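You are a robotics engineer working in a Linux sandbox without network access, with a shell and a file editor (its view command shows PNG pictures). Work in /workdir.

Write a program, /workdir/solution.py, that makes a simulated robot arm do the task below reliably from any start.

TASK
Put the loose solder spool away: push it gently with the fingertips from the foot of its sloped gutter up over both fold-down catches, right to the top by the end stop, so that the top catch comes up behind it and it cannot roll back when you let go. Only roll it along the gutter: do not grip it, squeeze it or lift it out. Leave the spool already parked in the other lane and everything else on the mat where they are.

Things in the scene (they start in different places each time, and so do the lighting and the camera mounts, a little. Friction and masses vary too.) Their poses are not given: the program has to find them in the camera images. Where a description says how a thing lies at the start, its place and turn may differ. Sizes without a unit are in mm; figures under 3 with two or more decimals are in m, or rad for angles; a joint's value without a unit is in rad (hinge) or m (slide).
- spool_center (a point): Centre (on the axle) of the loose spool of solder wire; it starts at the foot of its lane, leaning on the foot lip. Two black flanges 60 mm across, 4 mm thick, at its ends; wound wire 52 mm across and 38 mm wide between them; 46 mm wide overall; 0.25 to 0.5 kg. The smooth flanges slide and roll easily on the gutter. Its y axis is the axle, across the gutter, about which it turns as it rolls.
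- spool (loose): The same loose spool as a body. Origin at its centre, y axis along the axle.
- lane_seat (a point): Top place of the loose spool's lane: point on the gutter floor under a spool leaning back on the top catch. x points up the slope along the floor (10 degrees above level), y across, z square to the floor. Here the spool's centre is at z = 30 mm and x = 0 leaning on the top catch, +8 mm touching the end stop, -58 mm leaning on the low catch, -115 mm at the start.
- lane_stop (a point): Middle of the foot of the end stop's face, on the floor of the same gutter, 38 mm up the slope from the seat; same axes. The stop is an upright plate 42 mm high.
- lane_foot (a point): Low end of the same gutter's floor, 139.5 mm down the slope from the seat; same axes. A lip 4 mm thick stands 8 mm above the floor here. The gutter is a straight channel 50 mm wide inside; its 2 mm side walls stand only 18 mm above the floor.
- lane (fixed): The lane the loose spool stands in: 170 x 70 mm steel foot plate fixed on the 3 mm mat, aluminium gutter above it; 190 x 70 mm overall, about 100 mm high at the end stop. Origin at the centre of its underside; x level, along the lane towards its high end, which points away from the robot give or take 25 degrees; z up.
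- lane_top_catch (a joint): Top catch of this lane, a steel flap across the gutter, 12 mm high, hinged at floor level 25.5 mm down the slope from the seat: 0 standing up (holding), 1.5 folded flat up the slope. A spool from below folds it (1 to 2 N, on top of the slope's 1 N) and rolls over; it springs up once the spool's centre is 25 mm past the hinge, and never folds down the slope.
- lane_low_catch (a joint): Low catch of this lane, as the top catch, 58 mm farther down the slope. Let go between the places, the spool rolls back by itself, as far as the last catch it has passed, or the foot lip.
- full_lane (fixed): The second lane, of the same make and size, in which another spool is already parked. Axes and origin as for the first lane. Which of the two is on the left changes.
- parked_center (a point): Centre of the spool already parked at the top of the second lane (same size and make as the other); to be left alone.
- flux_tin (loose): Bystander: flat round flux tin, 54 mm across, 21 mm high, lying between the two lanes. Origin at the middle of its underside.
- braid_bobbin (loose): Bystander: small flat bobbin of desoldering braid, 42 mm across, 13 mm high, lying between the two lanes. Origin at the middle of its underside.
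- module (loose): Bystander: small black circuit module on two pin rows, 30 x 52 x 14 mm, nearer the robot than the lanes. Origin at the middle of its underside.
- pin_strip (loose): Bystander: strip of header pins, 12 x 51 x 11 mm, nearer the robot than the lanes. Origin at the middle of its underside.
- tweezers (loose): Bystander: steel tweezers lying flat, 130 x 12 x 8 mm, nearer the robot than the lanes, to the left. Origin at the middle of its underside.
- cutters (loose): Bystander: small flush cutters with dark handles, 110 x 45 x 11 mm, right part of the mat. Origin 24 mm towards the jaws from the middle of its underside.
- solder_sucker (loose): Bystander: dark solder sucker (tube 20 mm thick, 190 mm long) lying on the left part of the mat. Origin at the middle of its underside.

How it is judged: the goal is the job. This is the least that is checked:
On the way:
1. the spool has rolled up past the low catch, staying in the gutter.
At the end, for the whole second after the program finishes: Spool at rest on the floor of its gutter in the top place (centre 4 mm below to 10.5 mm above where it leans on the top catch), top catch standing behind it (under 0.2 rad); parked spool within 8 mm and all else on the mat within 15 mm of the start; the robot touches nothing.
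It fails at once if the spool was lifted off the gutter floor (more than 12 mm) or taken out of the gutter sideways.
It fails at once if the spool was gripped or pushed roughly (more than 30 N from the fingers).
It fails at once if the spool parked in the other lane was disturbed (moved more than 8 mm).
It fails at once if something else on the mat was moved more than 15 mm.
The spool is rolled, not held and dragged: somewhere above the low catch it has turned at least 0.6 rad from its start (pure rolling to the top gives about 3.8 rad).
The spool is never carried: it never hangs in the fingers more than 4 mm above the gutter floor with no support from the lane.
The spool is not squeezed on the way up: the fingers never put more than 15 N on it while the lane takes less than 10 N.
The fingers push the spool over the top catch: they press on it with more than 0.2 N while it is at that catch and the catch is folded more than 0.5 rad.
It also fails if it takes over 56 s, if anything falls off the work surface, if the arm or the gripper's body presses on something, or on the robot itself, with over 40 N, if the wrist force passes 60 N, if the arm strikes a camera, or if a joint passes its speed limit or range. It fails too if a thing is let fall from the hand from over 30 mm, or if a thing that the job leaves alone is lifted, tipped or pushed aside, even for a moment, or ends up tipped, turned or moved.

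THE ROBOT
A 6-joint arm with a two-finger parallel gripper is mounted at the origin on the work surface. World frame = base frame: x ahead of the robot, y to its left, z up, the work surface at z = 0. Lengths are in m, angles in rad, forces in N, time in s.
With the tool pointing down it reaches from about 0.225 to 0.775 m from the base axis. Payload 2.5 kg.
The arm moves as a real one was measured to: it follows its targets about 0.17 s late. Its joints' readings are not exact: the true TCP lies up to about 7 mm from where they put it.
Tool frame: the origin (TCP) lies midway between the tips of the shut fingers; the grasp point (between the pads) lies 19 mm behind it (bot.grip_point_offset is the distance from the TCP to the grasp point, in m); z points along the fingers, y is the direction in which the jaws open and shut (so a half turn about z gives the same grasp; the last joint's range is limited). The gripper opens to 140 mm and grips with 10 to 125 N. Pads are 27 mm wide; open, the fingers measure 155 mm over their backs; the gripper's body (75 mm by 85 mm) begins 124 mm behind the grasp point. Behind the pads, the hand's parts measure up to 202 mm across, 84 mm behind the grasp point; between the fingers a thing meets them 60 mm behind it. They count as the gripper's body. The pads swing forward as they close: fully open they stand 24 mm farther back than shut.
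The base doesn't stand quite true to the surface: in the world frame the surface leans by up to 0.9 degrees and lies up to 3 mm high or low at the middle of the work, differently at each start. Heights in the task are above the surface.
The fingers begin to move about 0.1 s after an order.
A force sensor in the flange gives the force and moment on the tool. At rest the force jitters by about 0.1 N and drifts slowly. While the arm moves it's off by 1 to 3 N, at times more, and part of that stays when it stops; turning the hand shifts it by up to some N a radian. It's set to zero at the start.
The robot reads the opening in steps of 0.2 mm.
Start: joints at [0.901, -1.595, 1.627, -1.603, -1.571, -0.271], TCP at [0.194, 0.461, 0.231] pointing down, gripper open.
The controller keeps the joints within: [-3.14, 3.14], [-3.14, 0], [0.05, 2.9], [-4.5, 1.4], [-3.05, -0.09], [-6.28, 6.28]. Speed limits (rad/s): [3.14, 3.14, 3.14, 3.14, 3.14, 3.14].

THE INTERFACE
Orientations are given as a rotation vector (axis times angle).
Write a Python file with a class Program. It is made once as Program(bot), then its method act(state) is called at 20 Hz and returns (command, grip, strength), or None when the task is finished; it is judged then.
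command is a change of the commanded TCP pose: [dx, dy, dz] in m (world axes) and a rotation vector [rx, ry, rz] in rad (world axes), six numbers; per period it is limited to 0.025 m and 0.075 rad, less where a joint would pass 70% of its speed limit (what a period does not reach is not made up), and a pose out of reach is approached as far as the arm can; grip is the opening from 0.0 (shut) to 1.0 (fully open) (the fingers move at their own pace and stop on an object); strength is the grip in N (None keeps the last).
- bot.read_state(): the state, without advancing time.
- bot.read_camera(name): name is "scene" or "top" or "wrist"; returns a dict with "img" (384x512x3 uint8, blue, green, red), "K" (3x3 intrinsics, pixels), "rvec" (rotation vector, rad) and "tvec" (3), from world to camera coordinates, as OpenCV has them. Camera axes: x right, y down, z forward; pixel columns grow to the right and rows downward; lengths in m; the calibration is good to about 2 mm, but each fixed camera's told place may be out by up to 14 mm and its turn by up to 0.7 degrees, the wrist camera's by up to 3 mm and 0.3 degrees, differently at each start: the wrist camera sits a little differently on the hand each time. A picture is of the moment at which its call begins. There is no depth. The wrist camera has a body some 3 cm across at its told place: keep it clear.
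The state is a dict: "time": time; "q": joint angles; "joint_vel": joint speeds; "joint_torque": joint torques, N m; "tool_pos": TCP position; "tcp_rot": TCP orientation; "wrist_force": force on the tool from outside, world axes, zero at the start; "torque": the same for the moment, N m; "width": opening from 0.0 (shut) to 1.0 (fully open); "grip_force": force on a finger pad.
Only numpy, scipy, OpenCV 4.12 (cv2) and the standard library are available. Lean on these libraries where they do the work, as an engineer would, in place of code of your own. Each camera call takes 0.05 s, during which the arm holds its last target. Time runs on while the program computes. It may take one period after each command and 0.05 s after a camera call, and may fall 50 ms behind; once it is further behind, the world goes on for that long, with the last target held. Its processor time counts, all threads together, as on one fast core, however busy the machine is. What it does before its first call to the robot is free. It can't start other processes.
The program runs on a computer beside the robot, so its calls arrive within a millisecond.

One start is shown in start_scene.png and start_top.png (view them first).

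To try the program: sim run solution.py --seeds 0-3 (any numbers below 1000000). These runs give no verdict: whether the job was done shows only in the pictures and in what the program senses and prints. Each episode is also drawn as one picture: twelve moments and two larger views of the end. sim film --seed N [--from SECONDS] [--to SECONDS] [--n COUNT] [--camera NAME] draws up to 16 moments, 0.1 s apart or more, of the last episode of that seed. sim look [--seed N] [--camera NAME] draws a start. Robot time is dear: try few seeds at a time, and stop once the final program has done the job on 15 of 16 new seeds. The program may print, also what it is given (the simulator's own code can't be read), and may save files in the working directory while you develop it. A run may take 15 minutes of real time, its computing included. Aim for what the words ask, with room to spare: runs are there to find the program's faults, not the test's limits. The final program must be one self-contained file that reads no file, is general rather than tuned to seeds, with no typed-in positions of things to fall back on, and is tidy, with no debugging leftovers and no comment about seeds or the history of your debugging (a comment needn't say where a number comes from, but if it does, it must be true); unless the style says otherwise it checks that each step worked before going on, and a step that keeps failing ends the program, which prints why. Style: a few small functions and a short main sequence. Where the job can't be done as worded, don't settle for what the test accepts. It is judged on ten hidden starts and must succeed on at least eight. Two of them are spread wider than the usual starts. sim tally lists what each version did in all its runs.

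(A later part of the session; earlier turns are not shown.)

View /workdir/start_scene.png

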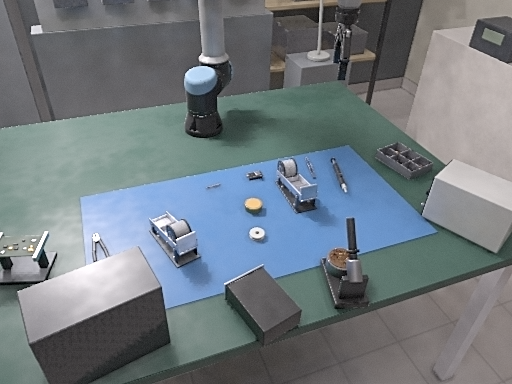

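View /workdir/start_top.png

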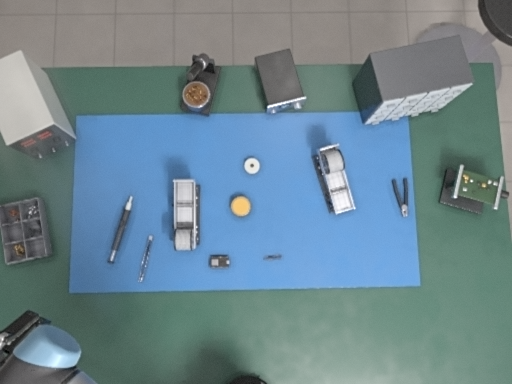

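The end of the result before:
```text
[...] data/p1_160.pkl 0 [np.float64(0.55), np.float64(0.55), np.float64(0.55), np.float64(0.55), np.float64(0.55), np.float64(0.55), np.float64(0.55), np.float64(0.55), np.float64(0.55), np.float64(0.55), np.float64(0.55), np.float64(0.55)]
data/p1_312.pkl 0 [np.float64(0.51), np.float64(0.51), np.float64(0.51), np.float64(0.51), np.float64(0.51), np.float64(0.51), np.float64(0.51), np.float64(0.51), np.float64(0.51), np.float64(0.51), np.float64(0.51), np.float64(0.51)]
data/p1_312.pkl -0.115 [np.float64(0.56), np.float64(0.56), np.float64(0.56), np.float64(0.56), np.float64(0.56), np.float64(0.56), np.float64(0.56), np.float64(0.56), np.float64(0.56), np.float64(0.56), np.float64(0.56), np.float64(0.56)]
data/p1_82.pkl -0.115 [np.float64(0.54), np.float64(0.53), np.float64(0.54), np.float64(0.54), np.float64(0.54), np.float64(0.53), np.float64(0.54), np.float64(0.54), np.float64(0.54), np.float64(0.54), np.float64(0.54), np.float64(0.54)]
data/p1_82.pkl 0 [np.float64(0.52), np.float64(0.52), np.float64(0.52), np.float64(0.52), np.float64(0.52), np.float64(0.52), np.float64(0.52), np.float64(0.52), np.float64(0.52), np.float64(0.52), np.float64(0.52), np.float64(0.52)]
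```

```bash
cd /workdir; cat > solution.py <<'E'
"""Roll the loose solder spool up its gutter until the top catch holds it.

The top camera finds the two lanes roughly. A model of a lane, fitted to two wrist views, gives
its exact pose and tells whether its spool is the loose one. The shut fingertips then push on the
wound wire until they feel the end stop, ease back, and leave once the spool is seen to stay put.

Lane coordinates are those of lane_seat, in mm: x up the slope, y across, z square to the floor.
"""
import cv2
import numpy as np
from scipy.ndimage import map_coordinates
from scipy.optimize import differential_evolution
from scipy.spatial.transform import Rotation

MM = 0.001
PERIOD = 0.05
LAG = 0.17                  # s by which the arm trails its target
TRIES = 3

SLOPE = np.radians(10)
SEAT_AHEAD = 0.045          # m from the middle of a lane's outline to its seat
SEAT_HEIGHT = 0.054         # m, nominal; the fit refines it
AT_FOOT, AT_SEAT, AT_STOP = -115, 0, 8      # lane x of the spool's centre
FLANGE_RADIUS, WIRE_RADIUS = 30, 26

TIP_BEHIND = WIRE_RADIUS + 13.5     # TCP to the spool's centre, with the pads' edge on the wire
TIP_HEIGHT = 21                     # midway between the catches' tops and the axle
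CLEAR_HEIGHT = 100
JAM_FORCE, STOP_FORCE = 9.0, 3.5    # N
FINGERS_DOWN = Rotation.from_euler("x", np.pi)


class Failure(Exception):
    """A step did not work and the job cannot go on."""


class Lane:
    """Pose of a lane's seat, given as world x, y, z and yaw."""

    def __init__(self, pose):
        self.seat = pose[:3]
        self.axes = Rotation.from_euler("ZY", [pose[3], -SLOPE])

    def to_world(self, points):
        return self.seat + MM * np.asarray(points) @ self.axes.as_matrix().T

    def from_world(self, point):
        return self.axes.inv().apply(point - self.seat) / MM

    def tip(self, spool_x, height=TIP_HEIGHT):
        """World place of the TCP just behind a spool centred at spool_x."""
        return self.to_world([spool_x - TIP_BEHIND, 0, height])


# ---------------------------------------------------------------- vision

class View:
    """A camera picture with its calibration."""

    def __init__(self, shot):
        self.img, self.K = shot["img"], np.asarray(shot["K"])
        self.turn = Rotation.from_rotvec(shot["rvec"]).as_matrix()
        self.eye = -self.turn.T @ shot["tvec"]
        # In red, the metal is bright and both the blue mat and the black flanges are dark.
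        self.shade = cv2.GaussianBlur(np.log(self.img[..., 2] + 20.0), (0, 0), 1.0)

    def project(self, points):
        rays = (points - self.eye) @ (self.K @ self.turn).T
        return rays[..., :2] / rays[..., 2:]

    def contrast(self, pairs):
        """How well (bright, dark) pairs of world points match the picture, from -1 to 1."""
        uv = self.project(pairs)
        shade = map_coordinates(self.shade, [uv[..., 1], uv[..., 0]], order=1, mode="nearest")
        return np.tanh((shade[..., 0] - shade[..., 1]) / 0.6).mean(axis=-1)


def find_lanes(view):
    """Rough (x, y, yaw) of the lane-shaped gaps in the blue mat, the left one first."""
    step = 0.003
    x, y = np.mgrid[0.15:0.95:step, -0.6:0.6:step]
    uv = view.project(np.dstack([x, y, np.full_like(x, SEAT_HEIGHT)])).astype(np.float32)
    b, g, r = cv2.split(cv2.remap(view.img, uv, None, cv2.INTER_LINEAR).astype(np.float32))
    mat = np.clip(np.minimum((b - r) / 2.5, b - g) / (b + 10) / 0.06 - 1, 0, 1)

    u, v = np.mgrid[-43:44, -43:44] * step
    yaws = np.radians(np.arange(-69, 70, 3))
    scores = []
    for yaw in yaws:
        along = abs(u * np.cos(yaw) + v * np.sin(yaw))
        across = abs(v * np.cos(yaw) - u * np.sin(yaw))
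        body = (along < 0.092) & (across < 0.028)
        ring = (along < 0.115) & (across < 0.055) & ((along > 0.097) | (across > 0.038))
        scores.append(cv2.filter2D(mat, -1, ring / ring.sum() - body / body.sum()))
    scores = np.array(scores)

    lanes = []
    while len(lanes) < 2 and scores.max() > 0.55:
        k, i, j = np.unravel_index(scores.argmax(), scores.shape)
        lanes.append((x[i, j], y[i, j], yaws[k]))
        scores[:, np.hypot(x - x[i, j], y - y[i, j]) < 0.11] = 0
    return sorted(lanes, key=lambda lane: -lane[1])


def gutter_pairs(spool_x):
    """(bright, dark) lane points on the tops of the end stop and of the walls beside no spool."""
    free = (-80, 30) if spool_x == AT_FOOT else (-140, -35)
    walls = [[(x, y, 18), (x, y + off, 18)]
             for x in np.linspace(*free, 14) for y in (-26, 26) for off in (-2.5, 2.5)]
    stop = [[(40 + side, y, 42), (40 + 3.5 * side, y, 42)]
            for y in np.linspace(-24, 24, 12) for side in (-1, 1)]
    return np.array(walls + stop)


def spool_pairs(spool_x, eye):
    """(bright, dark) lane points round the outline of the wound wire as seen from eye."""
    centre = np.array([spool_x, 0, FLANGE_RADIUS])
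    dx, _, dz = eye - centre
    facing, half = np.arctan2(dx, dz), np.arccos(WIRE_RADIUS / np.hypot(dx, dz))

    def at(angle, radius, y):
        return radius * np.sin(facing + angle), y, radius * np.cos(facing + angle)

    sides = [[at(angle, WIRE_RADIUS, 16 * side), at(angle, FLANGE_RADIUS, 21 * side)]
             for angle in np.linspace(-1, 1, 12) for side in (-1, 1)]
    ends = [[at(end, WIRE_RADIUS - 1.5, y), at(end, WIRE_RADIUS + 1.5, y)]
            for y in np.linspace(-15, 15, 12) for end in (-half, half)]
    return centre + np.array(sides + ends)


def fit_lane(views, rough, spool_x):
    """Best lane near the rough place with its spool at spool_x, and how well it matches."""
    x, y, yaw = rough
    guess = np.array([x + SEAT_AHEAD * np.cos(yaw), y + SEAT_AHEAD * np.sin(yaw), SEAT_HEIGHT, yaw])
    eyes = [Lane(guess).from_world(view.eye) for view in views]
    models = [np.concatenate([gutter_pairs(spool_x), spool_pairs(spool_x, eye)]) for eye in eyes]

    def cost(poses):
        lanes = [Lane(pose) for pose in poses.T]
        return -np.mean([view.contrast(np.array([lane.to_world(model) for lane in lanes]))
                         for view, model in zip(views, models)], axis=0)

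    span = np.array([0.04, 0.04, 0.018, 0.16])
    best = differential_evolution(cost, np.c_[guess - span, guess + span], popsize=40, maxiter=70,
                                  tol=0.005, polish=False, vectorized=True, updating="deferred",
                                  rng=0)
    return Lane(best.x), -best.fun


def find_spool(view, lane):
    """Lane x of the spool's centre."""
    places = np.arange(AT_FOOT - 10, AT_STOP + 10)
    eye = lane.from_world(view.eye)
    scores = view.contrast(lane.to_world([spool_pairs(x, eye) for x in places]))
    return places[scores.argmax()]


# ---------------------------------------------------------------- the job

class Program:
    """The steps are generators that yield one motion command per period."""

    def __init__(self, bot):
        self.bot = bot
        self.state = None
        self.grip = 1.0
        self.steps = self.main()

    def act(self, state):
        self.state = state
        try:
            return next(self.steps), self.grip, 20.0
        except StopIteration:
            print("Done: the top catch holds the spool.")
        except Failure as why:
            print(f"Stopped: {why}.")
        return None

    def main(self):
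        lane = yield from self.find_loose_lane()
        yield from self.get_behind_spool(lane)
        yield from self.roll_to_top(lane)
        yield from self.move(lane.tip(AT_SEAT - 20, CLEAR_HEIGHT), lane.axes * FINGERS_DOWN)

    def find_loose_lane(self):
        for _ in range(2):
            for rough in find_lanes(self.look("top")):
                views = yield from self.inspect(rough)
                lane, loose = fit_lane(views, rough, AT_FOOT)
                _, parked = fit_lane(views, rough, AT_SEAT)
                if loose > max(parked, 0.4):
                    return lane
        raise Failure("found no lane with a spool at its foot")

    def inspect(self, rough):
        """Two wrist views of a lane: from its inner side and from its foot."""
        x, y, yaw = rough
        views = []
        for roll, pitch in ((np.copysign(0.4, y), -0.15), (0, -0.35)):
            turn = Rotation.from_euler("xyz", [roll, pitch, yaw]) * FINGERS_DOWN
            yield from self.move([x, y, SEAT_HEIGHT] - turn.apply([0, 0, 0.135]), turn)
            views.append(self.look("wrist"))
        return views

    def get_behind_spool(self, lane):
        self.grip = 0.0
        yield from self.move(lane.tip(AT_FOOT - 14, CLEAR_HEIGHT), lane.axes * FINGERS_DOWN)
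        yield from self.wait(0.5)
        if self.state["width"] > 0.03:
            raise Failure("the fingers did not shut")
        if not (yield from self.glide(lane.tip(AT_FOOT - 14), 0.04, JAM_FORCE)):
            raise Failure("the fingers met something on the way down behind the spool")

    def roll_to_top(self, lane):
        """Push up to the end stop, then ease back: a spool that stays behind is on the catch."""
        for _ in range(TRIES):
            if (yield from self.glide(lane.tip(AT_SEAT), 0.016, JAM_FORCE)):
                yield from self.glide(lane.tip(AT_STOP + 8), 0.003, STOP_FORCE)
            reached = lane.from_world(self.state["tool_pos"])[0] + TIP_BEHIND
            yield from self.glide(lane.tip(min(reached, AT_SEAT) - 20), 0.012, 2 * JAM_FORCE)
            spool_x = find_spool(self.look("wrist"), lane)
            if spool_x > AT_SEAT - 8:
                return
            print(f"Pushed to {reached:.0f} mm, but the spool is back at {spool_x} mm.")
        raise Failure("the top catch does not hold the spool")

    def look(self, camera):
        return View(self.bot.read_camera(camera))

    def wait(self, seconds):
        for _ in range(round(seconds / PERIOD)):
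            yield np.zeros(6)

    def gap_to(self, place, turn):
        """What is left from the present pose to the given one, as a command."""
        now = Rotation.from_rotvec(self.state["tcp_rot"])
        return np.r_[place - self.state["tool_pos"], (turn * now.inv()).as_rotvec()]

    def move(self, place, turn):
        """Smooth move through free air."""
        for _ in range(TRIES):
            gap = self.gap_to(place, turn)
            seconds = max(np.linalg.norm(gap[:3]) / 0.16, np.linalg.norm(gap[3:]) / 0.6, 0.8)
            phase = np.linspace(0, np.pi, round(seconds / PERIOD) + 1)
            for share in np.diff(-np.cos(phase) / 2):
                yield gap * share
            yield from self.wait(0.45)
            gap = self.gap_to(place, turn)
            if np.linalg.norm(gap[:3]) < 0.002 and np.linalg.norm(gap[3:]) < 0.02:
                return
        raise Failure(f"the arm cannot reach {np.round(place, 3)}")

    def glide(self, place, speed, limit):
        """Slow straight move; stops short and returns False if the force changes by limit."""
        gap = np.r_[place - self.state["tool_pos"], 0, 0, 0]
        count = int(np.linalg.norm(gap) / (speed * PERIOD)) + 1
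        start_force = np.array(self.state["wrist_force"])
        free = True
        for _ in range(count):
            yield gap / count
            if np.linalg.norm(self.state["wrist_force"] - start_force) > limit:
                free = False
                yield -gap / count * LAG / PERIOD   # take back the target's lead over the arm
                break
        yield from self.wait(0.4)
        return free
E
cat > dev.txt <<'E'

import pickle
_P=Program; _fit=fit_lane; _fs=find_spool
def fit_lane(v,r,x):
    o=_fit(v,r,x); print('fit',x,np.round(r,3),o[0].seat.round(4),round(o[1],2)); return o
def find_spool(v,l):
    x=_fs(v,l); print('spool at',x); return x
class Program(_P):
    def __init__(s,bot): super().__init__(bot); s.log=[]; s.shots=[]; s.t0=0
    def act(s,st): s.log.append((st,st['tool_pos'])); return super().act(st)
    def look(s,c): sh=s.bot.read_camera(c); s.shots.append(sh); return View(sh)
    def get_behind_spool(s,lane): s.lane=lane; s.before=s.shots[-2]; yield from super().get_behind_spool(lane); s.t0=len(s.log)
    def glide(s,p,v,lim):
        n=len(s.log); f0=s.state['wrist_force'].copy(); r=yield from super().glide(p,v,lim)
        print('glide',r,(s.lane.from_world(s.state['tool_pos'])+[TIP_BEHIND,0,0]).round(1),'peak %.1f'%max(np.linalg.norm(l[0]['wrist_force']-f0) for l in s.log[n:]),'t %.1f'%s.state['time']); return r
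    def main(s):
        yield from super().main()
        sg=np.sign(s.lane.seat[1]) if abs(s.lane.seat[1])>0.1 else np.sign(s.lane.from_world(View(s.before).eye)[1])*-1
        s.grip=1.0; turn=s.lane.axes*Rotation.from_euler('x',0.55*sg)*FINGERS_DOWN
        yield from s.move(s.lane.to_world([-10,0,30])-turn.apply([0,0,.12]),turn); yield from s.wait(.5)
        pickle.dump(dict(log=s.log,frames=[],shots=s.shots,before=s.before,after=s.bot.read_camera('wrist'),seat=s.lane.seat,A=s.lane.axes.as_matrix(),t0=s.t0),open('data/d_%d_%d.pkl'%tuple(s.lane.seat[:2]*1000),'wb'))
E
cat solution.py dev.txt > dev.py; sim run dev.py --seeds 0-3
cat > roll.py <<'E'
import pickle,sys,numpy as np,cv2
from solution import View
T=[]
for f in sys.argv[1:]:
    d=pickle.load(open(f,'rb'));A=d['A'];row=[]
    for k,x0 in(('before',-115),('after',0)):
        v=View(d[k]);sg=np.sign(((v.eye-d['seat'])@A)[1]);z,x=np.mgrid[36:-36:-.3,-36:36:.3]
        P=np.dstack([x+x0,x*0+23*sg,z+30])*1e-3@A.T+d['seat']
        im=cv2.remap(v.img,v.project(P).astype(np.float32),None,cv2.INTER_CUBIC);row.append(np.uint8(np.clip(im*2.2,0,255)))
    v=View(d['after']);c=v.project(d['seat']+A@[-.01,0,.02]).astype(int);row.append(cv2.resize(cv2.getRectSubPix(v.img,(160,160),(float(c[0]),float(c[1]))),(240,240)))
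    im=np.hstack(row);cv2.putText(im,f[7:-4],(3,15),0,.5,(0,0,255),2);T.append(im)
while len(T)%2:T.append(T[0]*0)
cv2.imwrite('z.png',np.vstack([np.hstack(T[i:i+2]) for i in range(0,len(T),2)]))
E
python3 roll.py data/d_*
```

View /workdir/z.png

```text
seed 0: ran (31.12 s, 1.62 s of it while the program computed)
  peaks (forces smoothed over 0.04 s; joint_speed as a share of its limit): {'wrist_N': 4.79, 'joint_speed': 0.34}
  printed:
    fit -115 [ 0.564  0.084 -0.367] [0.6022 0.0653 0.0548] 0.54
    fit 0 [ 0.564  0.084 -0.367] [0.6023 0.0647 0.0544] 0.35
    glide True [-129.    -0.    21.1] peak 1.3 t 11.0
    glide True [-0.  -0.  20.9] peak 3.2 t 19.5
    glide False [10.4  0.1 20.9] peak 4.8 t 23.7
    glide True [-19.6  -0.1  21.1] peak 4.0 t 26.6
    spool at 2
    Done: the top catch holds the spool.
seed 1: ran (36.58 s, 2.23 s of it while the program computed)
  peaks (forces smoothed over 0.04 s; joint_speed as a share of its limit): {'wrist_N': 5.18, 'joint_speed': 0.34}
  printed:
    fit -115 [ 0.615  0.312 -0.105] [0.675  0.2936 0.0518] 0.31
    fit 0 [ 0.615  0.312 -0.105] [0.6749 0.2938 0.0516] 0.52
    fit -115 [ 0.492 -0.279  0.367] [ 0.5519 -0.2824  0.0544] 0.59
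    fit 0 [ 0.492 -0.279  0.367] [ 0.5515 -0.2816  0.0545] 0.31
    glide True [-129.     0.    21.1] peak 1.4 t 16.4
    glide True [-0.1 -0.1 20.9] peak 3.5 t 24.9
    glide False [10.3 -0.1 21. ] peak 4.6 t 29.1
    glide True [-19.5   0.1  21. ] peak 5.0 t 32.1
    spool at 1
    Done: the top catch holds the spool.
seed 2: ran (30.77 s, 1.32 s of it while the program computed)
  peaks (forces smoothed over 0.04 s; joint_speed as a share of its limit): {'wrist_N': 6.28, 'joint_speed': 0.34}
  printed:
    fit -115 [ 0.6    0.159 -0.314] [0.6338 0.1438 0.0525] 0.6
    fit 0 [ 0.6    0.159 -0.314] [0.6526 0.1366 0.055 ] 0.29
    glide True [-129.     0.    21.1] peak 1.0 t 10.5
    glide True [-0.1  0.  20.9] peak 4.0 t 19.0
    glide False [10.5  0.2 20.9] peak 5.8 t 23.3
    glide True [-19.5  -0.2  21.1] peak 5.7 t 26.3
    spool at -1
    Done: the top catch holds the spool.
seed 3: ran (34.1 s, 2.3 s of it while the program computed)
  peaks (forces smoothed over 0.04 s; joint_speed as a share of its limit): {'wrist_N': 5.4, 'joint_speed': 0.34}
  printed:
    fit -115 [ 0.651  0.069 -0.157] [0.7002 0.0759 0.0519] 0.23
    fit 0 [ 0.651  0.069 -0.157] [0.6998 0.0754 0.0516] 0.5
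    fit -115 [ 0.609 -0.129  0.052] [ 0.6585 -0.1172  0.0509] 0.61
    fit 0 [ 0.609 -0.129  0.052] [ 0.659  -0.1184  0.0487] 0.28
    glide True [-129.     0.    21.1] peak 1.0 t 14.9
    glide True [-0.1 -0.  20.9] peak 3.1 t 23.4
    glide False [ 8.1 -0.1 20.9] peak 5.6 t 26.9
    glide True [-19.6   0.1  21.1] peak 4.2 t 29.6
    spool at -1
    Done: the top catch holds the spool.
seed 0 drawn, picture: /workdir/pics/film_12_0.png
seed 1 drawn, picture: /workdir/pics/film_12_1.png
seed 2 drawn, picture: /workdir/pics/film_12_2.png
seed 3 drawn, picture: /workdir/pics/film_12_3.png
4 run
```

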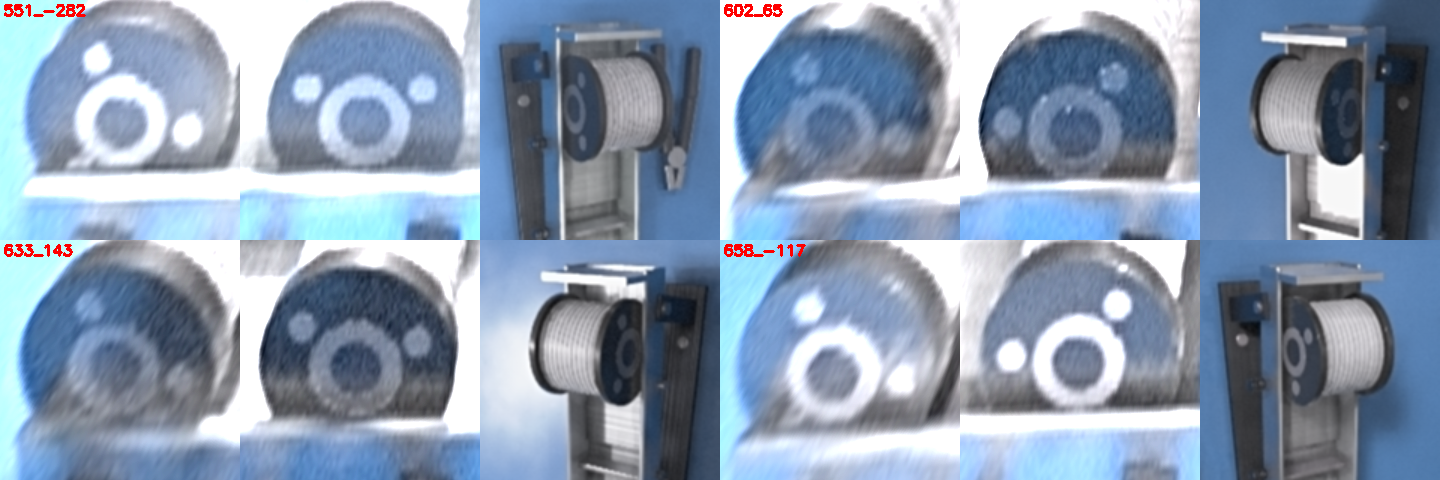

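```bash
cd /workdir; cat > dev2.txt <<'E'

import pickle
_P=Program
FD=FINGERS_DOWN
class Program(_P):
    def __init__(s,bot): super().__init__(bot); s.log=[]; s.frames=[]; s.t0=0; s.on=False
    def act(s,st):
        s.log.append((st,st['tool_pos']))
        if s.on and len(s.log)%10==0: s.frames.append((s.bot.read_camera('wrist'),st))
        return super().act(st)
    def main(s):
        global FINGERS_DOWN
        lane=yield from s.find_loose_lane()
        FINGERS_DOWN=Rotation.from_euler('x',np.pi+0.3)
        yield from s.get_behind_spool(lane); s.on=True; s.t0=len(s.log)
        yield from s.roll_to_top(lane)
        pickle.dump(dict(log=s.log,frames=s.frames,seat=lane.seat,A=lane.axes.as_matrix(),t0=s.t0),open('data/r_%d_%d.pkl'%tuple(lane.seat[:2]*1000),'wb'))
        yield from s.move(lane.tip(-20,100),lane.axes*FINGERS_DOWN)
E
cat solution.py dev2.txt > dev2.py; sim run dev2.py --seeds 0 | head -8;  sim run dev2.py --seeds 3 | head -8
cat > roll2.py <<'E'
import pickle,sys,numpy as np,cv2
from solution import View
T=[]
for f in sys.argv[1:]:
    d=pickle.load(open(f,'rb'));A=d['A']
    for sh,st in d['frames'][1:21]:
        x0=max(-115,((st['tool_pos']-d['seat'])@A)[0]*1000+38)
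        v=View(sh);sg=np.sign(((v.eye-d['seat'])@A)[1]);z,x=np.mgrid[36:-20:-.4,-36:36:.4]
        P=np.dstack([x+x0,x*0+23*sg,z+30])*1e-3@A.T+d['seat']
        im=cv2.remap(v.img,v.project(P).astype(np.float32),None,cv2.INTER_CUBIC);im=np.uint8(np.clip(im*2.,0,255))
        cv2.putText(im,'%d'%x0,(3,15),0,.5,(0,0,255),2);T.append(im)
cv2.imwrite('z.png',np.vstack([np.hstack(T[i:i+10]) for i in range(0,len(T),10)]))
E
python3 roll2.py data/r_*
python3 - <<'E'
import pickle,glob,numpy as np,cv2
for f in sorted(glob.glob('data/d_*')):
    d=pickle.load(open(f,'rb'));A=d['A'];L=d['log'][d['t0']:d['t0']+165]
    X=np.array([((l[0]['tool_pos']-d['seat'])@A)[0]*1000+39.5 for l in L]);F=np.array([l[0]['wrist_force']@A for l in L]);F-=F[(X>-126)&(X<-117)].mean(0)
    print(f)
    for k in(0,2):print('  ',[float(round(F[(X>a)&(X<a+8),k].mean(),1)) for a in range(-113,-8,8)])
E
```

View /workdir/z.png

```text
seed 0: ran (30.79 s, 1.49 s of it while the program computed)
  peaks (forces smoothed over 0.04 s; joint_speed as a share of its limit): {'wrist_N': 6.49, 'joint_speed': 0.33}
  printed:
    Done: the top catch holds the spool.
seed 0 drawn, picture: /workdir/pics/film_13_0.png
1 run
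seed 3: ran (33.51 s, 2.26 s of it while the program computed)
  peaks (forces smoothed over 0.04 s; joint_speed as a share of its limit): {'wrist_N': 5.04, 'joint_speed': 0.34}
  printed:
    Done: the top catch holds the spool.
seed 3 drawn, picture: /workdir/pics/film_14_3.png
1 run
data/d_551_-282.pkl
   [-1.5, -2.3, -2.4, -2.3, -2.1, -1.2, -0.6, -0.7, -2.3, -2.2, -2.3, -1.9, -1.6, -0.6]
   [0.7, 1.2, 1.1, 1.0, 0.8, 0.4, 0.3, 0.2, 1.1, 1.2, 1.2, 1.0, 0.6, 0.2]
data/d_602_65.pkl
   [-1.2, -1.7, -2.0, -2.1, -1.3, -1.0, -0.2, -0.3, -1.8, -1.8, -2.1, -1.5, -1.1, -0.3]
   [0.5, 0.9, 0.9, 1.2, 0.7, 0.4, 0.1, 0.0, 0.9, 1.0, 0.8, 0.8, 0.6, 0.1]
data/d_633_143.pkl
   [-1.5, -2.3, -2.5, -2.6, -1.8, -1.5, -0.7, -0.7, -2.5, -2.4, -2.5, -2.1, -1.6, -0.5]
   [0.7, 1.1, 1.3, 1.1, 0.8, 0.6, 0.1, 0.5, 1.4, 1.1, 1.2, 0.9, 0.8, 0.2]
data/d_658_-117.pkl
   [-2.0, -2.6, -2.5, -2.2, -1.7, -0.9, -0.5, -1.1, -2.8, -2.5, -2.5, -1.9, -1.4, -0.4]
   [1.1, 1.3, 1.3, 1.2, 1.0, 0.3, 0.2, 0.7, 1.2, 1.4, 1.5, 1.0, 0.7, 0.3]
```

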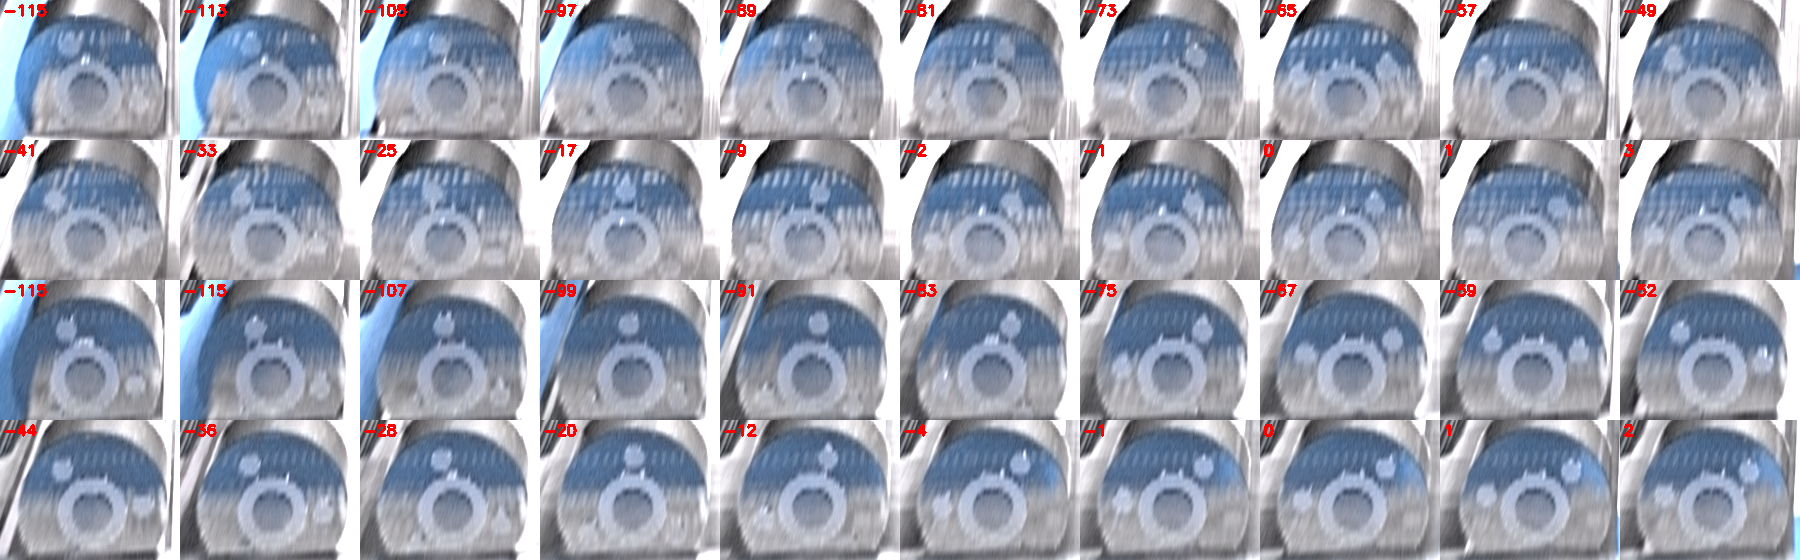

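```bash
cd /workdir; python3 - <<'E'
import pickle,glob,numpy as np
from solution import *
for f in sorted(glob.glob('data/r_*')):
    d=pickle.load(open(f,'rb'));A=d['A'];lane=Lane(np.r_[d['seat'],np.arctan2(A[1,0],A[0,0])])
    print([(int(lane.from_world(st['tool_pos'])[0]+39.5),int(find_spool(View(sh),lane))) for sh,st in d['frames'][2:18]])
E
mkdir -p old; mv data/d_* old/; for s in 12 21 25 38; do sim run dev.py --seeds $s > out_$s.txt & done; wait; cat out_*.txt; python3 roll.py data/d_*
```

View /workdir/z.png

```text
[(-111, -114), (-103, -106), (-95, -98), (-87, -90), (-79, -82), (-71, -75), (-63, -67), (-55, -58), (-48, -50), (-40, -43), (-32, -34), (-24, -27), (-16, -19), (-8, -11), (0, -3), (0, -2)]
[(-114, -114), (-106, -105), (-98, -98), (-90, -90), (-82, -82), (-74, -74), (-66, -66), (-58, -58), (-50, -50), (-42, -42), (-34, -35), (-26, -27), (-18, -19), (-10, -11), (-2, -3), (0, 0)]
seed 12: ran (33.83 s, 2.48 s of it while the program computed)
  peaks (forces smoothed over 0.04 s; joint_speed as a share of its limit): {'wrist_N': 5.93, 'joint_speed': 0.33}
  printed:
    fit -115 [ 0.579  0.162 -0.733] [0.6194 0.1232 0.0525] 0.33
    fit 0 [ 0.579  0.162 -0.733] [0.6193 0.1236 0.052 ] 0.55
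    fit -115 [ 0.591 -0.138 -0.314] [ 0.6431 -0.1598  0.056 ] 0.57
    fit 0 [ 0.591 -0.138 -0.314] [ 0.6618 -0.1646  0.0578] 0.28
    glide True [-129.    -0.    21.1] peak 1.2 t 15.2
    glide True [-0.1  0.  20.9] peak 4.3 t 23.7
    glide False [ 6.6 -0.1 20.9] peak 5.1 t 26.7
    glide True [-19.6   0.1  21.1] peak 4.5 t 29.3
    spool at -1
    Done: the top catch holds the spool.
seed 12 drawn, picture: /workdir/pics/film_17_12.png
1 run
seed 21: ran (28.57 s, 1.42 s of it while the program computed)
  peaks (forces smoothed over 0.04 s; joint_speed as a share of its limit): {'wrist_N': 4.63, 'joint_speed': 0.34}
  printed:
    fit -115 [ 0.564  0.291 -0.314] [0.599  0.2627 0.0525] 0.56
    fit 0 [ 0.564  0.291 -0.314] [0.5995 0.2629 0.0513] 0.32
    glide True [-129.    -0.    21.1] peak 1.2 t 9.9
    glide True [-0.  -0.  20.9] peak 3.0 t 18.4
    glide False [ 6.7  0.1 20.9] peak 4.9 t 21.4
    glide True [-19.6  -0.1  21. ] peak 4.4 t 24.1
    spool at -1
    Done: the top catch holds the spool.
seed 21 drawn, picture: /workdir/pics/film_16_21.png
1 run
seed 25: ran (29.57 s, 1.23 s of it while the program computed)
  peaks (forces smoothed over 0.04 s; joint_speed as a share of its limit): {'wrist_N': 4.91, 'joint_speed': 0.34}
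  printed:
    fit -115 [ 0.468  0.165 -0.105] [0.5334 0.1708 0.052 ] 0.59
    fit 0 [ 0.468  0.165 -0.105] [0.5336 0.1698 0.0513] 0.31
    glide True [-129.    -0.    21.1] peak 0.9 t 9.9
    glide True [-0.1  0.  20.9] peak 3.2 t 18.4
    glide False [ 9.1  0.  20.9] peak 5.2 t 22.2
    glide True [-19.6  -0.   21.1] peak 3.8 t 25.1
    spool at -1
    Done: the top catch holds the spool.
seed 25 drawn, picture: /workdir/pics/film_15_25.png
1 run
seed 38: ran (31.1 s, 1.2 s of it while the program computed)
  peaks (forces smoothed over 0.04 s; joint_speed as a share of its limit): {'wrist_N': 4.9, 'joint_speed': 0.31}
  printed:
    fit -115 [0.615 0.06  0.105] [0.6535 0.0557 0.0527] 0.56
    fit 0 [0.615 0.06  0.105] [0.654  0.0561 0.0517] 0.28
    glide True [-129.    0.   21.] peak 0.8 t 11.1
    glide True [-0.1 -0.  20.9] peak 3.4 t 19.6
    glide False [10.1 -0.  20.9] peak 5.0 t 23.6
    glide True [-19.7   0.   21.1] peak 3.7 t 26.6
    spool at 0
    Done: the top catch holds the spool.
seed 38 drawn, picture: /workdir/pics/film_18_38.png
1 run
```

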